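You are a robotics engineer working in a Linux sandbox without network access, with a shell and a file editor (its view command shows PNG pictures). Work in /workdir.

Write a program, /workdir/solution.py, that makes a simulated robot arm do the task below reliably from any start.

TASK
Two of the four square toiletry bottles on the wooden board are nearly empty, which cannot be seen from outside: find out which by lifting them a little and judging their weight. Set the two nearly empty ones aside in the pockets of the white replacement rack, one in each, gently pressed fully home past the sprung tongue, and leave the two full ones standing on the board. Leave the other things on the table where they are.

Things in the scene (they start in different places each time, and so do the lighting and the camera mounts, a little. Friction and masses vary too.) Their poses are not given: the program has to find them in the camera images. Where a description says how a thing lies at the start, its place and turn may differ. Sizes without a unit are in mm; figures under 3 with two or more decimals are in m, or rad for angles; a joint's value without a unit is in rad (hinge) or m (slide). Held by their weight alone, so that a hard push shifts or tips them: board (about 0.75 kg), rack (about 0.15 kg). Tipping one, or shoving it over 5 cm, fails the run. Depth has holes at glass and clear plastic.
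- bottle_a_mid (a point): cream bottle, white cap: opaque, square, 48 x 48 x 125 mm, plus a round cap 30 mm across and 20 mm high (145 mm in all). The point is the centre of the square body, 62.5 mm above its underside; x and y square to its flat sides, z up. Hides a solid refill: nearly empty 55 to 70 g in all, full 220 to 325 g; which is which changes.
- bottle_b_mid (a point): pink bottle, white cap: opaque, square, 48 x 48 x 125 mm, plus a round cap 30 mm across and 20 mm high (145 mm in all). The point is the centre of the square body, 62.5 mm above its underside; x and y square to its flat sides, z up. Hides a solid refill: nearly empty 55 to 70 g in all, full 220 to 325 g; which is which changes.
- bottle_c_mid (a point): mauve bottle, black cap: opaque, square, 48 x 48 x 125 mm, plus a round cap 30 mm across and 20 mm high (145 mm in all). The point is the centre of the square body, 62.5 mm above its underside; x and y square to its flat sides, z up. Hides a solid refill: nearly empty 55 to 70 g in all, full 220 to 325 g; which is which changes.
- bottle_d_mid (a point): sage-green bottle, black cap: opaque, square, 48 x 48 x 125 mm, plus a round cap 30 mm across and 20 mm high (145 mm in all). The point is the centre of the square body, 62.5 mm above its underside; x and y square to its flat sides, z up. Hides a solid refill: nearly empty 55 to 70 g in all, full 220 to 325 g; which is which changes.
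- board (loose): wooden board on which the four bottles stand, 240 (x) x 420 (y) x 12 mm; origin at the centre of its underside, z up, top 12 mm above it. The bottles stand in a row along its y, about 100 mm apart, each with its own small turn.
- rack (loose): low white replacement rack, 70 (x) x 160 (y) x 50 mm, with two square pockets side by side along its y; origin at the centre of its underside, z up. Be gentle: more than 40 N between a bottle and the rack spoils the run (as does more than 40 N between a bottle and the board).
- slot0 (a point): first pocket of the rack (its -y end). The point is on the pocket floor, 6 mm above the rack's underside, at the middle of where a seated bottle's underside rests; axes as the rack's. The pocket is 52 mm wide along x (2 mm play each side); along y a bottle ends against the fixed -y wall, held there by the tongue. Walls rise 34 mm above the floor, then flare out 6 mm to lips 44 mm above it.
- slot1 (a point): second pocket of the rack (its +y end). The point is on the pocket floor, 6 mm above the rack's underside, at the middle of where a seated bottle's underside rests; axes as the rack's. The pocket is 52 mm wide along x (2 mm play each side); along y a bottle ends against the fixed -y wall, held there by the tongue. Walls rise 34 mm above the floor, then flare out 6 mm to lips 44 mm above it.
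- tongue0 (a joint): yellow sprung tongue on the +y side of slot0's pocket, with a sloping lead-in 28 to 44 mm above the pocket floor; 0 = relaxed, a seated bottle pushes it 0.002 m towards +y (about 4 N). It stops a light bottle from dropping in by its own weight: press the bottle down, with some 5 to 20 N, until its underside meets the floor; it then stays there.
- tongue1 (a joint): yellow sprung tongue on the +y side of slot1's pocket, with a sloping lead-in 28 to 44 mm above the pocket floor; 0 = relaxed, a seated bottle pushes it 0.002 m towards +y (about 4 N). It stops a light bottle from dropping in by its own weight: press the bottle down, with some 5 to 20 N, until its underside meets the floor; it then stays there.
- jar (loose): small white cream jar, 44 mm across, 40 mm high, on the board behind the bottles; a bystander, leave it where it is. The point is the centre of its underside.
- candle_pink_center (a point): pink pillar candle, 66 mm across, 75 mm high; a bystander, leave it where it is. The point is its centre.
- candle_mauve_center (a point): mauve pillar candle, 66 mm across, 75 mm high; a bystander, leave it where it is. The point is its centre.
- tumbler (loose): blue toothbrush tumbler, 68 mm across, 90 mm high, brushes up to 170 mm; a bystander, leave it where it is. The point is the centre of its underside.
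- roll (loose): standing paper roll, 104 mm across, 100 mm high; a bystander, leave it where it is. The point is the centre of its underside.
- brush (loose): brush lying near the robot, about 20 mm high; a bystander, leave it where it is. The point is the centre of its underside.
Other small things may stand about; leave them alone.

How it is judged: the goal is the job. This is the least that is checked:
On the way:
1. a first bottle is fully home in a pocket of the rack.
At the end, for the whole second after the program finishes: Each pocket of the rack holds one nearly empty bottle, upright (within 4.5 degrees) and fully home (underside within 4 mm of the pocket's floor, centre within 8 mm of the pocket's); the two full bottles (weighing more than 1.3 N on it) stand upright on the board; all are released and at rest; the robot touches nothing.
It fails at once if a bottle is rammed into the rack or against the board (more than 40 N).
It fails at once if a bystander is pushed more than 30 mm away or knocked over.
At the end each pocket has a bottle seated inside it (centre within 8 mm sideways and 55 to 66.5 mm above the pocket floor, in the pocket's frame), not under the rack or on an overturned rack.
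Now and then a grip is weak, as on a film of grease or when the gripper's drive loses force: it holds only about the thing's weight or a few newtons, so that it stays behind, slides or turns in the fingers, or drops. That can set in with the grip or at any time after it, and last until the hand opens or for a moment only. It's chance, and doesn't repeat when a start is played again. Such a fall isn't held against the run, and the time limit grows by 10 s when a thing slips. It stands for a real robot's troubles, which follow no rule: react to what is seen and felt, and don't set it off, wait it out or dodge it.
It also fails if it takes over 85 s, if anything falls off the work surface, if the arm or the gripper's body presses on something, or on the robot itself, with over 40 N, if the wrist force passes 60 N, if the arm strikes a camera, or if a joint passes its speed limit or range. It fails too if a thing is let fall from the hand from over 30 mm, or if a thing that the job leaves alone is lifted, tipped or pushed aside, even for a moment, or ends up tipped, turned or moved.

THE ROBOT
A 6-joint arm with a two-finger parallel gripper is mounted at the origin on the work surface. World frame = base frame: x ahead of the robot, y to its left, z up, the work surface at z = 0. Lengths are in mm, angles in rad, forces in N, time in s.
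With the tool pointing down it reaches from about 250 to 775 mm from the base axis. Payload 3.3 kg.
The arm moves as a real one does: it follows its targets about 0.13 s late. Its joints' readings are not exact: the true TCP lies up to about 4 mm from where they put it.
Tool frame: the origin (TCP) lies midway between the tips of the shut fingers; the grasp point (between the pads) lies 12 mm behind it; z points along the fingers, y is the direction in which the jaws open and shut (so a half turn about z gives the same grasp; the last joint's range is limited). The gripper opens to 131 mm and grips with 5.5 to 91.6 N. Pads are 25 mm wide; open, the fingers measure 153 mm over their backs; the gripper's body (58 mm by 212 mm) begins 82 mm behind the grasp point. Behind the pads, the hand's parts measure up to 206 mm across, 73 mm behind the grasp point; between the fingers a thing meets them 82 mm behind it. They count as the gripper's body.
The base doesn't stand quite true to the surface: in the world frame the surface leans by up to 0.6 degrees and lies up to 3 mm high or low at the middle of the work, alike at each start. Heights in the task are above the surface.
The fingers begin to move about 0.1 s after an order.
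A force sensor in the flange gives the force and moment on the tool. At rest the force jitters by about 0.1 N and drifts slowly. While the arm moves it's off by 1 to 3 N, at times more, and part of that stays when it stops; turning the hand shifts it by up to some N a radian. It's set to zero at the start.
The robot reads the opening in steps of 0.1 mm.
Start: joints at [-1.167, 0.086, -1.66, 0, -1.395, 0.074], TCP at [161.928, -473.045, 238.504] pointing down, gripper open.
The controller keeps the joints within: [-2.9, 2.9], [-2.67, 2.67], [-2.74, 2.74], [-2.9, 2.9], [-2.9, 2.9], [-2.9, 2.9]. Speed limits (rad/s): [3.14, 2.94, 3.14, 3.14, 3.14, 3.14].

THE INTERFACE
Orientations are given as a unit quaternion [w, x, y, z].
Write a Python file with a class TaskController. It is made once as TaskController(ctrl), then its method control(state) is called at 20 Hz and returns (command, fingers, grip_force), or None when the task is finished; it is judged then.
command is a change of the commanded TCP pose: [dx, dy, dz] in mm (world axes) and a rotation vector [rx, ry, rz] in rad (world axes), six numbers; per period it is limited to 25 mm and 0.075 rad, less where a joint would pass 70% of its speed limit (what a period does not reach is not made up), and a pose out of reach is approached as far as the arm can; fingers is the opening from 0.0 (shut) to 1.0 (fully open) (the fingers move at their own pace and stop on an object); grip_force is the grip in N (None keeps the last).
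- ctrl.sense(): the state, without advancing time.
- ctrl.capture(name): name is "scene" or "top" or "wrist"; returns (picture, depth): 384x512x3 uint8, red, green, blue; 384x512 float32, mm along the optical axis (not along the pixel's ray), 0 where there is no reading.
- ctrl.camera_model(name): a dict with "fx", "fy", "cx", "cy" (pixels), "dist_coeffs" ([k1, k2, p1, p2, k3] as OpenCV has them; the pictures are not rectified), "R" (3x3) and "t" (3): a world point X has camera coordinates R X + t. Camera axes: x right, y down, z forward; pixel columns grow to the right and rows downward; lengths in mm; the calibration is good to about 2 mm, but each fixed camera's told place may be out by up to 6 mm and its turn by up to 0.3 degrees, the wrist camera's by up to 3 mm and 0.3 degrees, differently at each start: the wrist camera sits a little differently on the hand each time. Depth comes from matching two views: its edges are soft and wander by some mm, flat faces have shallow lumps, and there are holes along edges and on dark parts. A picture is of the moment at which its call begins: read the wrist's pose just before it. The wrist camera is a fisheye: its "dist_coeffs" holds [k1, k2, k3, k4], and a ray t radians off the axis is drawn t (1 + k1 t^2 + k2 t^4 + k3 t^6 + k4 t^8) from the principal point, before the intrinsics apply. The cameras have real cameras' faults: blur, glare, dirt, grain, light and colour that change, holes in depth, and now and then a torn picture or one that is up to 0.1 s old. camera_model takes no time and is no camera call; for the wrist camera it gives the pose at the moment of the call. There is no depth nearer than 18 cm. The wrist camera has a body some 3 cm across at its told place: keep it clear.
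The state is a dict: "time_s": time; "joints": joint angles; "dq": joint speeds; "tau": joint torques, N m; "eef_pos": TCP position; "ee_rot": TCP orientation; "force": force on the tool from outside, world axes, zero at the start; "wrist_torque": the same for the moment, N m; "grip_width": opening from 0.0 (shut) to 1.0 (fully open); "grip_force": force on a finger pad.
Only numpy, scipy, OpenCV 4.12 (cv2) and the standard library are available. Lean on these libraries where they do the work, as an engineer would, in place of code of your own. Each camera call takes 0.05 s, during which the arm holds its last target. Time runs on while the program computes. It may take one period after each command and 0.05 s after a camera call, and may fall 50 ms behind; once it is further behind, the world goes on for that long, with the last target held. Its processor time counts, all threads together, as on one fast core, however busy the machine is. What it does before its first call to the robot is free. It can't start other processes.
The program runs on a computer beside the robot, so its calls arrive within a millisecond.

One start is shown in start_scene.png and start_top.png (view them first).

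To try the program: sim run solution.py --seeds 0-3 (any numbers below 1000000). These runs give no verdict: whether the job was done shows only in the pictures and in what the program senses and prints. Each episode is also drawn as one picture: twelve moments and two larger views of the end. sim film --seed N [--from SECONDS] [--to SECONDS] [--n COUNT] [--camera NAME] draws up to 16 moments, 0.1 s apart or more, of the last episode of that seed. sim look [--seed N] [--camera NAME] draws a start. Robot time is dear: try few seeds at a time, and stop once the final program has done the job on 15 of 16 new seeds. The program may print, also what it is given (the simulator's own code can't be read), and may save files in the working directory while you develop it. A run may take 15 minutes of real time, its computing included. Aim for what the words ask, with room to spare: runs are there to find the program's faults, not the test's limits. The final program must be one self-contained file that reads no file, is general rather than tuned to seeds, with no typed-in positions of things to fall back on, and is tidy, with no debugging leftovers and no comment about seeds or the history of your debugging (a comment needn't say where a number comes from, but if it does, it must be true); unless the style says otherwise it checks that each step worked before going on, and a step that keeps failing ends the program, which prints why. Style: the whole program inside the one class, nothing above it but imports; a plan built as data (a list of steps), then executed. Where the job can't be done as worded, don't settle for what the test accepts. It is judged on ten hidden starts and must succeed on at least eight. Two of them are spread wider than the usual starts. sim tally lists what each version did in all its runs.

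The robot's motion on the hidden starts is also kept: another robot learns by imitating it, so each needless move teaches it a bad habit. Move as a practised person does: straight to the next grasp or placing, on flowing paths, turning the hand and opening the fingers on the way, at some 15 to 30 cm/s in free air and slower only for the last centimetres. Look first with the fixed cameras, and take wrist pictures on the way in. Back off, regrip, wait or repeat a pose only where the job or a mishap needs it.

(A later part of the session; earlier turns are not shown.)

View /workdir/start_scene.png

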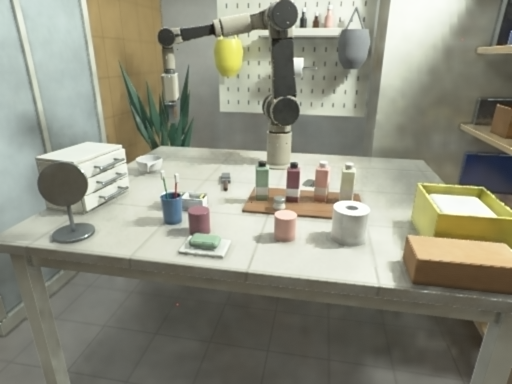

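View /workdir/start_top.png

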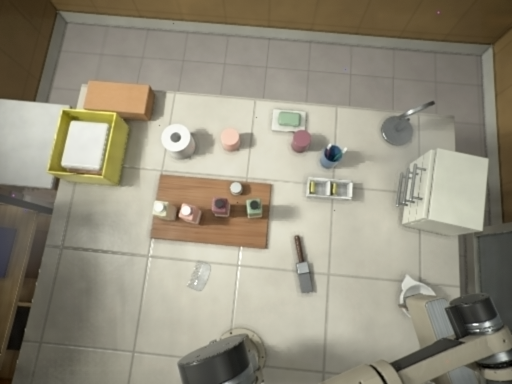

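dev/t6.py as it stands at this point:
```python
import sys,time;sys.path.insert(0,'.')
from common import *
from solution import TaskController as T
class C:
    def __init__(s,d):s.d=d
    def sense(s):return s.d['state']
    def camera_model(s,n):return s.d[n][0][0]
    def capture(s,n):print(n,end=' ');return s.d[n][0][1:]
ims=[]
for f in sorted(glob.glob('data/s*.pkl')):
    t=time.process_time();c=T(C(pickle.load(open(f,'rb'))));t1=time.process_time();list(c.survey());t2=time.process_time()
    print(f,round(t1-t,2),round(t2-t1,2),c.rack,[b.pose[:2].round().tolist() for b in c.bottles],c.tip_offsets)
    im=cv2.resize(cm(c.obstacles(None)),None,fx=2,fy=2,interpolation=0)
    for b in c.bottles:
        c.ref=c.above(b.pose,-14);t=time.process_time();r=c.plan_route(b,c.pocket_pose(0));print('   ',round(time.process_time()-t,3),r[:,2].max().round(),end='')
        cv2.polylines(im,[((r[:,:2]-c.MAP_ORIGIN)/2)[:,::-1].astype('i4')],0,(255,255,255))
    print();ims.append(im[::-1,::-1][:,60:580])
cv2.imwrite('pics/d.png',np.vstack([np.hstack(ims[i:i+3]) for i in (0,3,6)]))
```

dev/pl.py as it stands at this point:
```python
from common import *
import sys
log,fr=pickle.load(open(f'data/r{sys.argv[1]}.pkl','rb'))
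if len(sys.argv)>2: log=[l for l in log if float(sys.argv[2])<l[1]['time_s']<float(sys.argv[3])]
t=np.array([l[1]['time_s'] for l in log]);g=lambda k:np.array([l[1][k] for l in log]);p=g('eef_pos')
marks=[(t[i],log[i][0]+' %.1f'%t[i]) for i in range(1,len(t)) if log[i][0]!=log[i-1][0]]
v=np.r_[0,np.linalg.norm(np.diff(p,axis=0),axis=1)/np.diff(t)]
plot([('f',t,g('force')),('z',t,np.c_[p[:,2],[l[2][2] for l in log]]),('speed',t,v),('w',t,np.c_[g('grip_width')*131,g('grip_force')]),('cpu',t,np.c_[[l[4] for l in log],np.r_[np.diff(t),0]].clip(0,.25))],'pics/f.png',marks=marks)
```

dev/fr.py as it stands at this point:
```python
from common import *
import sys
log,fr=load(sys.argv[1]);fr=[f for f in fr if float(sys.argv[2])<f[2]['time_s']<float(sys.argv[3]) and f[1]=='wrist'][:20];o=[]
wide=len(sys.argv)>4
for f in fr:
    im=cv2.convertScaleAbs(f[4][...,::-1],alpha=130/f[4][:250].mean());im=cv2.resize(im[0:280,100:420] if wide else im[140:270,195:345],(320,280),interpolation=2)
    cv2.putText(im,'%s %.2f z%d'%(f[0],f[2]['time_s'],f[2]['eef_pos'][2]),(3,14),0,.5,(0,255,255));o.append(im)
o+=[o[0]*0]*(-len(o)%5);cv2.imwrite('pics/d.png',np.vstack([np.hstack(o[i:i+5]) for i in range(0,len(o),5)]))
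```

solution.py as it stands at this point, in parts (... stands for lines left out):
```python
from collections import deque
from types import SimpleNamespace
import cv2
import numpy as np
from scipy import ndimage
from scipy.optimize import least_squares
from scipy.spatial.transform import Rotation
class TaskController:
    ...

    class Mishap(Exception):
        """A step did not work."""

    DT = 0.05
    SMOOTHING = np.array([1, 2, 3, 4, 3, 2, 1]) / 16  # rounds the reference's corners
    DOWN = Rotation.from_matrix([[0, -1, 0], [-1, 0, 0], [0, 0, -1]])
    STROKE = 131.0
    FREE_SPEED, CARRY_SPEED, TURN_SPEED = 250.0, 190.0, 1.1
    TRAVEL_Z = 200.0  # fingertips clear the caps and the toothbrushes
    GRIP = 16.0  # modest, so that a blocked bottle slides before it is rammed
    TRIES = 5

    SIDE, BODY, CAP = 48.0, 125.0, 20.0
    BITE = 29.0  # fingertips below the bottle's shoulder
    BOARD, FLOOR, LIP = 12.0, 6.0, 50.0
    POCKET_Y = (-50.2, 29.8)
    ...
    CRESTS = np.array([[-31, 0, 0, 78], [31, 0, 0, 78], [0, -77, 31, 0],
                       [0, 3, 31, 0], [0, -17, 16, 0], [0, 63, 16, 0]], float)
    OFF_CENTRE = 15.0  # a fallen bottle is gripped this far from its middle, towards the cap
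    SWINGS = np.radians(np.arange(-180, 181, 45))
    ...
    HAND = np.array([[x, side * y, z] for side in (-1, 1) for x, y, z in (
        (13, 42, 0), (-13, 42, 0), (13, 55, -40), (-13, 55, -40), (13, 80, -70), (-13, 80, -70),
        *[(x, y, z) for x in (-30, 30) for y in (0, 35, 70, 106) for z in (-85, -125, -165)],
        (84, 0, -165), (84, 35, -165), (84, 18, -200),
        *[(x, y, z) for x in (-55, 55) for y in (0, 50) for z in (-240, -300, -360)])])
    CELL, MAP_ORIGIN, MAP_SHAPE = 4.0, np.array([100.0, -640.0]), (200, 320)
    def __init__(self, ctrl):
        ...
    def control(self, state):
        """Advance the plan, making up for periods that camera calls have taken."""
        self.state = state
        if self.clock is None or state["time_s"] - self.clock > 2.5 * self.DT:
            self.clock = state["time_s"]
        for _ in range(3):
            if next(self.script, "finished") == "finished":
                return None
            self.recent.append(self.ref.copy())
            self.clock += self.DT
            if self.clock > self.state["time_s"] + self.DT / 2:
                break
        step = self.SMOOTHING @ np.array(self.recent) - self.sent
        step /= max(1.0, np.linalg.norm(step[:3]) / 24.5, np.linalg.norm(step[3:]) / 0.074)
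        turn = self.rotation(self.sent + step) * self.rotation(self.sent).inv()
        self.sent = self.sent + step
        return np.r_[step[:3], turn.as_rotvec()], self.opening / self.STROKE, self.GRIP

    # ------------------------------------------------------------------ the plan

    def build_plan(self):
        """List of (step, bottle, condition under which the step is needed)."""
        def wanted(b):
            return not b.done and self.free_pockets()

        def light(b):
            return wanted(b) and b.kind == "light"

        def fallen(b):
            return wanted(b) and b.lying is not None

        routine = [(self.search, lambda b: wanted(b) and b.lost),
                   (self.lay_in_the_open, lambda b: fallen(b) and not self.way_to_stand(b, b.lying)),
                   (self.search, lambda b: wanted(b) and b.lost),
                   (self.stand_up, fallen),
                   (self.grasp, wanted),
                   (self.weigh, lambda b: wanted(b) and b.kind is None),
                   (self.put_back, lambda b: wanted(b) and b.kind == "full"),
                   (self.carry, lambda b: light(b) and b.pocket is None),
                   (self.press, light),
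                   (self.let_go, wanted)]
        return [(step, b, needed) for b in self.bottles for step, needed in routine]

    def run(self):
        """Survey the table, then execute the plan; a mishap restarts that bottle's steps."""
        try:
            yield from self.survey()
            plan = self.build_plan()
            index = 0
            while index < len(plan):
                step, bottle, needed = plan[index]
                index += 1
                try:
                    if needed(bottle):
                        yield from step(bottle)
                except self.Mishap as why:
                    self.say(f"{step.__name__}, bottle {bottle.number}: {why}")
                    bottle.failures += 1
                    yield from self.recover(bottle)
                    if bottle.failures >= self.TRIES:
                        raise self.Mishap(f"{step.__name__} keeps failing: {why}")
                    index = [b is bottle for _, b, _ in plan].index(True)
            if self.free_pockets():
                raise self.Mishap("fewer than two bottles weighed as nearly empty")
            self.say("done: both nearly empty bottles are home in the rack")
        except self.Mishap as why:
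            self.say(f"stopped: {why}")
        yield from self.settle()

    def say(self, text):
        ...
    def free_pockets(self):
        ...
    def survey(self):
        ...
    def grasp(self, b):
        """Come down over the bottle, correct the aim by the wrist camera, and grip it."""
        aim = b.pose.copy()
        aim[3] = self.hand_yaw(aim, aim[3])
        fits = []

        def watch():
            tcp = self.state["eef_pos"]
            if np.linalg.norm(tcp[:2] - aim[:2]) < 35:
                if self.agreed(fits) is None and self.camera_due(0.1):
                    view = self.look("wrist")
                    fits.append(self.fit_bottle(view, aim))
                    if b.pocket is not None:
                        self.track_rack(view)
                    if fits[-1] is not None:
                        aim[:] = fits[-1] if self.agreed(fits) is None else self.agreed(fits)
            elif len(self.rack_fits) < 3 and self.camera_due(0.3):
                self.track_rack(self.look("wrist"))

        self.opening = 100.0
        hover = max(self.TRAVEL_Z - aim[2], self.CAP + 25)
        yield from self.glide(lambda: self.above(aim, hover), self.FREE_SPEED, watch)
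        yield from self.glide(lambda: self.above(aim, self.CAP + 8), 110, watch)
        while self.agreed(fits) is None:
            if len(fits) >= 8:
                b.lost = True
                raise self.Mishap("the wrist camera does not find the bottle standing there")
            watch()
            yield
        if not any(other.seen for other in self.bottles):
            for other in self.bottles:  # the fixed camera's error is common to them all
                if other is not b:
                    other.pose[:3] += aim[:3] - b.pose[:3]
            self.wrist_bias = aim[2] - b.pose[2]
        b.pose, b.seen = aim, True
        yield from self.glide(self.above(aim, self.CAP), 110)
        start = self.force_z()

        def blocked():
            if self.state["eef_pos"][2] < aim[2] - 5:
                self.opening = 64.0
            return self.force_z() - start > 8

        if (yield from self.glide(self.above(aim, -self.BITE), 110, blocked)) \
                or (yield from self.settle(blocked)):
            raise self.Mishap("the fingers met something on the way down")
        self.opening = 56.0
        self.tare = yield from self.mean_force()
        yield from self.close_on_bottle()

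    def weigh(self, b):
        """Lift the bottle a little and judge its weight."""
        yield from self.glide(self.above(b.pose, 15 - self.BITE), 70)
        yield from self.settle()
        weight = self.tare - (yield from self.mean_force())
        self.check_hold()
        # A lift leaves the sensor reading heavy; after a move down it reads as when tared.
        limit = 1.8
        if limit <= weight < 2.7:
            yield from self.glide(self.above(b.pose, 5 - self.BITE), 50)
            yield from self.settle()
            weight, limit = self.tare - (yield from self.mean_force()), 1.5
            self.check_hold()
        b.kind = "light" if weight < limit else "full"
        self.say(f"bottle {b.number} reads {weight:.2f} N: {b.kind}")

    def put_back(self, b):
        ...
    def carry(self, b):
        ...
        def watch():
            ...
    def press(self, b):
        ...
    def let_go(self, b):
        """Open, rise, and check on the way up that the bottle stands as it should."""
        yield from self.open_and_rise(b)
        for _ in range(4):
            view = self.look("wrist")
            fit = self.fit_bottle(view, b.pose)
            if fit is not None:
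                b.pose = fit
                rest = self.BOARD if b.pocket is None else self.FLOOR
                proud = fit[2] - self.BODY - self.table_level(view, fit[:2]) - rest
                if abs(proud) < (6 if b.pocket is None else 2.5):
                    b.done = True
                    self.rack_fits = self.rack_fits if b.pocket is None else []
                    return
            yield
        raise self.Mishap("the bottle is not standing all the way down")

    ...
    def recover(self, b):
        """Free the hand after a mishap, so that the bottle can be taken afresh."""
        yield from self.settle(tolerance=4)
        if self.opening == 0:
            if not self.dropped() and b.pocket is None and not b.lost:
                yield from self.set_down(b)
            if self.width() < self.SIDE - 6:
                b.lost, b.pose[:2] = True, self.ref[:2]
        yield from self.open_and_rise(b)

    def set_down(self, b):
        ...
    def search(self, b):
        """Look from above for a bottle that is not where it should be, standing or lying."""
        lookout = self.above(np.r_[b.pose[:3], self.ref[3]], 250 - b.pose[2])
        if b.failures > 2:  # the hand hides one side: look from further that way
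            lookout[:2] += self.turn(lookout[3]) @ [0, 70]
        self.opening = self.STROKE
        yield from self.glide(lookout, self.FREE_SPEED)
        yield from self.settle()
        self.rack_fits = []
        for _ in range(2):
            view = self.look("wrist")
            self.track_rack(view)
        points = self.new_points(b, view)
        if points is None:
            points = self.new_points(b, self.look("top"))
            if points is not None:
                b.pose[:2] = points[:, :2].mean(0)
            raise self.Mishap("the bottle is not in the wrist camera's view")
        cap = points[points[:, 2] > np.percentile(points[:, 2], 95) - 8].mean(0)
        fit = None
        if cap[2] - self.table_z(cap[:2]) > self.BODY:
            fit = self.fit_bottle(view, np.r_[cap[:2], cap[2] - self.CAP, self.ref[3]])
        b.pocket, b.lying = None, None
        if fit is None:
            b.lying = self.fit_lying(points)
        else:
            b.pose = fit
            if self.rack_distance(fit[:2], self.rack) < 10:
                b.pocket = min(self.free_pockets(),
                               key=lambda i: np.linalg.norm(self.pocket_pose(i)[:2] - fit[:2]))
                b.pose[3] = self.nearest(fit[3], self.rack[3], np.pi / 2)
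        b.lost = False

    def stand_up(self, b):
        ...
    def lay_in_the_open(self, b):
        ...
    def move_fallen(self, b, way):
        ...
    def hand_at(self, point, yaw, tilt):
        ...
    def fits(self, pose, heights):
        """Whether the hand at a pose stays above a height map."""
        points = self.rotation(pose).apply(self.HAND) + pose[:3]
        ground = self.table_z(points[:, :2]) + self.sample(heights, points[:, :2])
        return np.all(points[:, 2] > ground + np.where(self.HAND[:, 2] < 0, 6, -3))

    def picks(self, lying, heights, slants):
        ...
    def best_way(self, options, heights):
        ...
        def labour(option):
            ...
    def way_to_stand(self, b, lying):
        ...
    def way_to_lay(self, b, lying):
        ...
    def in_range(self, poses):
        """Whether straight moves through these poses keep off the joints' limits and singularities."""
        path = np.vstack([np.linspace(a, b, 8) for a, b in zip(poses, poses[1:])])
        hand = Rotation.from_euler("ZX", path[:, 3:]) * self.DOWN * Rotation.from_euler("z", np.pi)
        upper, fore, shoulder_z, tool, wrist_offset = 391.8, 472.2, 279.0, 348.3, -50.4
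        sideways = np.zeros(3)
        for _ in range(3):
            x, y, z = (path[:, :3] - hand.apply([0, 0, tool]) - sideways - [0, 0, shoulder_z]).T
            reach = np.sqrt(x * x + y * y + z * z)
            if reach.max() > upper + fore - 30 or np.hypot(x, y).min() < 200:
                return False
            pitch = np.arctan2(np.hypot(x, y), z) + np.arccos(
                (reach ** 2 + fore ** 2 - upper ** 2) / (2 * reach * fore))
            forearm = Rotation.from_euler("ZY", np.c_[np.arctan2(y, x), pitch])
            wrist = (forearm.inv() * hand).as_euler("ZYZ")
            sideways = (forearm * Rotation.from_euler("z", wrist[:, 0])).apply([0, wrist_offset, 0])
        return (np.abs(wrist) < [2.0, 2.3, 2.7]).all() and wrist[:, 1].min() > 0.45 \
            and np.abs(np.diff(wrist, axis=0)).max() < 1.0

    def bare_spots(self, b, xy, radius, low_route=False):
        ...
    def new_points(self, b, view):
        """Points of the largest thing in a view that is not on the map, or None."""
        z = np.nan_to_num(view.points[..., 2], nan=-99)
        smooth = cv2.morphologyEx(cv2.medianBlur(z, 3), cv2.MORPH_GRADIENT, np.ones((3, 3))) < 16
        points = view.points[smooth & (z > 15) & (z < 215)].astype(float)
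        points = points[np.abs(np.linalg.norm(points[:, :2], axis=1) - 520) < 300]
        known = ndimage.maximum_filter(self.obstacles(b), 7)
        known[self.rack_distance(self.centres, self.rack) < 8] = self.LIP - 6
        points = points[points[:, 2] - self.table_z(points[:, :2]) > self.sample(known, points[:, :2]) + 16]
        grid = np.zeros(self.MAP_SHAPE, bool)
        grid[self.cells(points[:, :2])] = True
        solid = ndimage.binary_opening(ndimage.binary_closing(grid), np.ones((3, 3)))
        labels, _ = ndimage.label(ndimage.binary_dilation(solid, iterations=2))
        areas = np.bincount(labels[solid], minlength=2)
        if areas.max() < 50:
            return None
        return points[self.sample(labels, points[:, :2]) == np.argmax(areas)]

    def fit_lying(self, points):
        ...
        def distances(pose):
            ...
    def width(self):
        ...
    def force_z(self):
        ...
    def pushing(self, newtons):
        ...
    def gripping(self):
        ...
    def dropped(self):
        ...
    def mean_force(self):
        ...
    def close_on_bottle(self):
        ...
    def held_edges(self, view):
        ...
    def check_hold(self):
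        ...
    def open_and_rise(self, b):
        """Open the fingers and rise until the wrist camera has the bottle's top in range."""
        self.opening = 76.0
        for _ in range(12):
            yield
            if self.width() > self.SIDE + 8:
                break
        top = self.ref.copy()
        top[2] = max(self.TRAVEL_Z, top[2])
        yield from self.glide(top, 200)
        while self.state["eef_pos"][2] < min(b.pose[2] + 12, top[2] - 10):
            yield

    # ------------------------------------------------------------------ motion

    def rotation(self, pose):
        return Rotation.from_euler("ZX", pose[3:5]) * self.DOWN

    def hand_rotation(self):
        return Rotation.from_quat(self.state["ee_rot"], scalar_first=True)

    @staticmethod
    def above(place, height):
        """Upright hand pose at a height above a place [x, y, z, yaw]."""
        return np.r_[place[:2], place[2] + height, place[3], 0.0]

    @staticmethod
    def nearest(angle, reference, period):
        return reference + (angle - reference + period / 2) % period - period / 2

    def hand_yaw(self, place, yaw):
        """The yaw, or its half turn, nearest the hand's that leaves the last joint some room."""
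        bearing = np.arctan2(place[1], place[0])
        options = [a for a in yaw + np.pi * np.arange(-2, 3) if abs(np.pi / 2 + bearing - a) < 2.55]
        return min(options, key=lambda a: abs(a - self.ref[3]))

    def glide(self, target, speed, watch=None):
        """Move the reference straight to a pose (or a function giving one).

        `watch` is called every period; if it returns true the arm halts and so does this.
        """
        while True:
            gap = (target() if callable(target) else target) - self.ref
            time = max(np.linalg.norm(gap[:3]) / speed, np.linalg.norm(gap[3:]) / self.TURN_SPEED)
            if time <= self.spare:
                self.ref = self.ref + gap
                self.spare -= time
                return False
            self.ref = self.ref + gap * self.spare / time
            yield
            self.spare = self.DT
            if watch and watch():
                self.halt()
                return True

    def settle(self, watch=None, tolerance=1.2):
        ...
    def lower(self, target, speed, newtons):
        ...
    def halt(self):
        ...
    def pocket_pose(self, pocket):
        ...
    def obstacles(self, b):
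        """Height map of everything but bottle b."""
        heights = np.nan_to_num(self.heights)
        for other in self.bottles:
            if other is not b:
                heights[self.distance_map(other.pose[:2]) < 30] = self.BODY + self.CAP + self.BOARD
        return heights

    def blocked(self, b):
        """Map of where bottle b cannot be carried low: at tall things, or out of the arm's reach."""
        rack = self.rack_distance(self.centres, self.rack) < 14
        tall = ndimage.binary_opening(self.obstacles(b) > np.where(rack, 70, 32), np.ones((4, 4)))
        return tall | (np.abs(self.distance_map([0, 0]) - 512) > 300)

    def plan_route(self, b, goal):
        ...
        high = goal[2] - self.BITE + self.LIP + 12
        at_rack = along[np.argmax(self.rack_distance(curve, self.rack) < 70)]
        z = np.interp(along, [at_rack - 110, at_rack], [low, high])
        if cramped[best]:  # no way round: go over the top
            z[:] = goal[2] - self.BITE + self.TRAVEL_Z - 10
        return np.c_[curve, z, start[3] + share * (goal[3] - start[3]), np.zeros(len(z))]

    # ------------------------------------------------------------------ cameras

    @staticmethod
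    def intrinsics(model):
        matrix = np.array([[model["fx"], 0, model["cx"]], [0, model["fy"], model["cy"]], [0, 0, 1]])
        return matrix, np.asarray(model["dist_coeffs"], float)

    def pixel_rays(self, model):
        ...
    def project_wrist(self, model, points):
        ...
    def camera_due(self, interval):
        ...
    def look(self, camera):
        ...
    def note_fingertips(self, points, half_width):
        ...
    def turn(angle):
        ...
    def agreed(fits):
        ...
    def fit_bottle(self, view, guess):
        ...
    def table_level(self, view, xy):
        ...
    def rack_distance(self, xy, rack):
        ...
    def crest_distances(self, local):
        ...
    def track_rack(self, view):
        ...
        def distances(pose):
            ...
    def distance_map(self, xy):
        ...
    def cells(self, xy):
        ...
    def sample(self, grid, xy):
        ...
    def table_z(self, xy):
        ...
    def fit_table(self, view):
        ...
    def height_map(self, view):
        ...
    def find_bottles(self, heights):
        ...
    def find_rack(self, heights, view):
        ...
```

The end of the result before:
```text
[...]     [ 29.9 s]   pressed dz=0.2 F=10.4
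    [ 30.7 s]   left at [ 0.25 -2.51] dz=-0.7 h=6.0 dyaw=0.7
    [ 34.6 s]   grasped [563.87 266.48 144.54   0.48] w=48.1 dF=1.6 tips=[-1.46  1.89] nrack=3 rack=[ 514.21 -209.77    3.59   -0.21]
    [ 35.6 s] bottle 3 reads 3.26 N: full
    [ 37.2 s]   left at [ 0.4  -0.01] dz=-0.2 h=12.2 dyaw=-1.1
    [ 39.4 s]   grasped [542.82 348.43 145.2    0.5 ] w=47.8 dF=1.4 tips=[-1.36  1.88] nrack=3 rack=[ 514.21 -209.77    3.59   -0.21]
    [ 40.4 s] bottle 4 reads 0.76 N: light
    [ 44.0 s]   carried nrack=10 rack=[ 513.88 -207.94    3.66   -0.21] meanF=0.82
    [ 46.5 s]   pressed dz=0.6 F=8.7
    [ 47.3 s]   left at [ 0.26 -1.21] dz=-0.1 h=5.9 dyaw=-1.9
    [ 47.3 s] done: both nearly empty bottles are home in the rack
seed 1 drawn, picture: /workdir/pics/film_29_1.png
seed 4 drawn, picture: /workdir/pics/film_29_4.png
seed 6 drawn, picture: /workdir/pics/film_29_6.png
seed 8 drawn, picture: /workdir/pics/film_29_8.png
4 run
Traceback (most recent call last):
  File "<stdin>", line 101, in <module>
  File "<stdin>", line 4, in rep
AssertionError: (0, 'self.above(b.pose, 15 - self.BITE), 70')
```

```bash
cd /workdir; python3 - <<'E'
s=open('solution.py').read()
def rep(a,b):
    global s
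    assert s.count(a)==1,(s.count(a),a); s=s.replace(a,b)
def between(a,b,new):
    global s
    assert s.count(a)==1,(s.count(a),a)
    i=s.index(a);j=s.index(b,i); s=s[:i]+new+s[j:]
between("        step = self.SMOOTHING @","    # ------------------------------------------------------------------ the plan",'''        step = self.SMOOTHING @ np.array(self.recent) - self.sent
        command = self.command_for(step)
        # Keep within what one period can reach; the rest is sent in the next.
        step /= max(1.0, np.linalg.norm(command[:3]) / 24.5, np.linalg.norm(command[3:]) / 0.074,
                    np.abs(self.joint_steps(command)).max() / (1.7 * self.DT))
        command = self.command_for(step)
        self.sent = self.sent + step
        return command, self.opening / self.STROKE, self.GRIP

''')
rep('''    def hand_rotation(self):''','''    def command_for(self, step):
        turn = self.rotation(self.sent + step) * self.rotation(self.sent).inv()
        return np.r_[step[:3], turn.as_rotvec()]

    def joint_steps(self, command):
        """The joint motion that a small command asks for, from the arm's Jacobian."""
        links = [[0, 0, 0], [0, 0, self.SHOULDER_Z], [0, self.ELBOW_Y, self.UPPER_ARM],
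                 [0, 0, self.FOREARM], [0, self.WRIST_Y, 0], [0, 0, 0]]
        axes = np.array([[0, 0, 1], [0, 1, 0], [0, -1, 0], [0, 0, 1], [0, -1, 0], [0, 0, 1]])
        frame, origin, columns = Rotation.identity(), np.zeros(3), []
        for link, axis, angle in zip(links, axes, self.state["joints"]):
            origin = origin + frame.apply(link)
            frame = frame * Rotation.from_rotvec(axis * angle)
            axis = frame.apply(axis)
            columns.append(np.r_[np.cross(axis, self.state["eef_pos"] - origin), axis])
        return np.linalg.lstsq(np.transpose(columns), command, rcond=None)[0]

    def hand_rotation(self):''')
rep('''    STROKE = 131.0
''','''    STROKE = 131.0
    SHOULDER_Z, UPPER_ARM, FOREARM, TOOL = 279.0, 391.8, 472.2, 348.3
    ELBOW_Y, WRIST_Y = 13.5, -50.4
''')
between("        upper, fore, shoulder_z, tool","            reach = np.sqrt",'''        upper, fore = self.UPPER_ARM, self.FOREARM
        wrists = path[:, :3] - hand.apply([0, 0, self.TOOL]) - [0, 0, self.SHOULDER_Z]
        sideways = np.zeros(3)
        for _ in range(3):
            x, y, z = (wrists - sideways).T
''')
rep("apply([0, wrist_offset, 0])","apply([0, self.WRIST_Y, 0])")
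between("    def hand_yaw(","    def glide(",'''    def yaw_range(self, xy):
        """Lowest and highest yaw that the last joint allows an upright hand at xy."""
        offset = np.arcsin(-(self.ELBOW_Y + self.WRIST_Y) / np.linalg.norm(xy, axis=-1))
        middle = np.pi / 2 + np.arctan2(xy[..., 1], xy[..., 0]) + offset
        return middle - 2.82, middle + 2.82

    def hand_yaw(self, xy, yaw):
        """The yaw, or its half turn, that is in range and nearest the hand's."""
        low, high = self.yaw_range(xy)
        options = [a for a in yaw + np.pi * np.arange(-3, 4) if low - 0.05 < a < high + 0.05]
        return np.clip(min(options, key=lambda a: abs(a - self.ref[3])), low, high)

''')
rep("self.hand_yaw(aim, aim[3])","self.hand_yaw(aim[:2], aim[3])")
rep('''                        aim[:] = fits[-1] if self.agreed(fits) is None else self.agreed(fits)
''','''                        aim[:] = fits[-1] if self.agreed(fits) is None else self.agreed(fits)
                        aim[3] = np.clip(aim[3], *self.yaw_range(aim[:2]))
''')
between("    def blocked(self","    # ------------------------------------------------------------------ cameras",'''    def blocked(self, b, height=32):
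        """Map of what bottle b must be carried around: things over a height, the ends of reach."""
        limit = np.where(self.rack_distance(self.centres, self.rack) < 14, self.LIP + 20, 0)
        tall = ndimage.binary_opening(self.obstacles(b) > np.maximum(limit, height), np.ones((4, 4)))
        return tall | (np.abs(self.distance_map([0, 0]) - 512) > 300)

    def plan_route(self, b, goal):
        """Hand poses along the shortest low curve that keeps the held bottle clear of things."""
        start = self.ref.copy()
        t = np.linspace(0, 1, 41)[:, None]
        bezier = np.hstack([(1 - t) ** 3, 3 * t * (1 - t) ** 2, 3 * t ** 2 * (1 - t), t ** 3])
        spokes = np.array([self.turn(angle)[0] for angle in np.radians(np.arange(0, 360, 24))])
        handles = np.vstack([[0, 0], 110 * spokes, 230 * spokes, 360 * spokes])
        curves = bezier @ np.array([[start[:2], start[:2] + out, goal[:2] + back, goal[:2]]
                                    for out in handles for back in handles[:31]])
        steps = np.linalg.norm(np.diff(curves, axis=1), axis=2)
        cells = self.cells(curves)
        # Just above the board if there is a way round; else over low things; else over all.
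        for passable, lift in ((32, 24), (60, 68), (np.inf, 180)):
            room = (ndimage.distance_transform_edt(~self.blocked(b, passable)) * self.CELL)[cells]
            cramped = room.min(1) < min(50, room[0, 0] - 6, room[0, -1] - 6)
            if not cramped.all():
                break
        cost = (steps * (1 + (np.maximum(66 - room[:, 1:], 0) / 8) ** 2)).sum(1)
        best = np.argmin(cost + 1e5 * cramped)
        curve, along = curves[best], np.r_[0, np.cumsum(steps[best])]
        at_rack = along[np.argmax(self.rack_distance(curve, self.rack) < 70)]
        cruise = max(b.pose[2], goal[2] + self.BOARD - self.FLOOR) - self.BITE + lift
        over_rack = max(cruise, goal[2] - self.BITE + self.LIP + 12)
        z = np.interp(along, [at_rack - 110, at_rack], [cruise, over_rack])
        yaw = np.clip(np.interp(along, along[[0, -1]], [start[3], goal[3]]), *self.yaw_range(curve))
        return np.c_[curve, z, yaw, np.zeros(len(z))]

''')
rep("self.above(b.pose, 15 - self.BITE), 70","self.above(b.pose, 18 - self.BITE), 80")
rep("self.above(b.pose, 5 - self.BITE), 50","self.above(b.pose, 9 - self.BITE), 50")
rep('''        b.kind = "light" if weight < limit else "full"
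''','''        if weight < 0.15:
            raise self.Mishap("its weight is not on the hand")
        b.kind, b.weight = "light" if weight < limit else "full", weight
''')
rep("self.opening = 76.0","self.opening = 66.0")
rep('''                b.pose = fit
                rest =''','''                astray = np.linalg.norm(fit[:2] - placed)
                b.pose = fit
                rest =''')
rep('''        yield from self.open_and_rise(b)
        for _ in range(4):''','''        placed = b.pose[:2].copy()
        yield from self.open_and_rise(b)
        for _ in range(4):''')
rep("if abs(proud) < (6 if b.pocket is None else 2.5):","if abs(proud) < 6 if b.pocket is None else abs(proud) < 2 and astray < 6:")
rep('"the bottle is not standing all the way down"','"the bottle is not standing straight and all the way down"')
rep('''        points = self.new_points(b, view)
        if points is None:''','''        self.wrist_bias = self.table_level(view, b.pose[:2]) - self.table_z(b.pose[:2])
        points = self.new_points(b, view)
        if points is None:''')
rep("ground = self.table_z(points[:, :2]) + self.sample(heights, points[:, :2])","ground = self.wrist_bias + self.table_z(points[:, :2]) + self.sample(heights, points[:, :2])")
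rep('''        points = points[points[:, 2] - self.table_z(points[:, :2]) > self.sample(known, points[:, :2]) + 16]
''','''        height = points[:, 2] - self.wrist_bias - self.table_z(points[:, :2])
        points = points[height > self.sample(known, points[:, :2]) + 16]
''')
between("            plan = self.build_plan()","    def say(",'''            yield from self.execute(self.build_plan(self.bottles))
            if self.free_pockets():  # three read as full: the lightest of them is in doubt
                doubtful = min((b for b in self.bottles if b.kind == "full"), key=lambda b: b.weight)
                doubtful.kind, doubtful.done = None, False
                yield from self.execute(self.build_plan([doubtful]))
            if self.free_pockets():
                raise self.Mishap("fewer than two bottles weigh as nearly empty")
            self.say("done: both nearly empty bottles are home in the rack")
        except self.Mishap as why:
            self.say(f"stopped: {why}")
        yield from self.settle()

    def execute(self, plan):
        """Do the steps that are needed, in order; a mishap restarts that bottle's steps."""
        index = 0
        while index < len(plan):
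            step, bottle, needed = plan[index]
            index += 1
            try:
                if needed(bottle):
                    yield from step(bottle)
            except self.Mishap as why:
                self.say(f"{step.__name__}, bottle {bottle.number}: {why}")
                bottle.failures += 1
                yield from self.recover(bottle)
                if bottle.failures >= self.TRIES:
                    raise self.Mishap(f"{step.__name__} keeps failing: {why}")
                index = [b is bottle for _, b, _ in plan].index(True)

''')
rep("def build_plan(self):","def build_plan(self, bottles):")
rep("for b in self.bottles for step, needed in routine","for b in bottles for step, needed in routine")
rep('''"""Survey the table, then execute the plan; a mishap restarts that bottle's steps."""''','''"""Survey the table, then build the plan and execute it."""''')
open('solution.py','w').write(s)
E
python3 dev/t6.py | grep -v data; python3 dev/pl.py 12912 6 34; python3 dev/fr.py 12912 7 34 w; sim film --seed 8 --from 12 --to 33 --n 16 --camera top
```

View /workdir/pics/d.png

View /workdir/pics/f.png

```text
    0.039 159.0    0.023 159.0    0.023 159.0    0.023 159.0
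    0.042 166.0    0.038 166.0    0.038 166.0    0.036 166.0
    0.031 168.0    0.025 168.0    0.026 168.0    0.028 168.0
    0.031 167.0    0.024 167.0    0.026 167.0    0.03 167.0
    0.034 155.0    0.024 155.0    0.023 155.0    0.028 155.0
    0.03 164.0    0.025 164.0    0.023 164.0    0.023 164.0
    0.028 169.0    0.022 169.0    0.022 169.0    0.022 169.0
    0.027 165.0    0.022 165.0    0.023 165.0    0.034 181.0
    0.033 166.0    0.026 166.0    0.023 166.0    0.038 181.0
    0.028 164.0    0.024 164.0    0.023 164.0    0.022 164.0
picture: /workdir/pics/part_0_8.png
```

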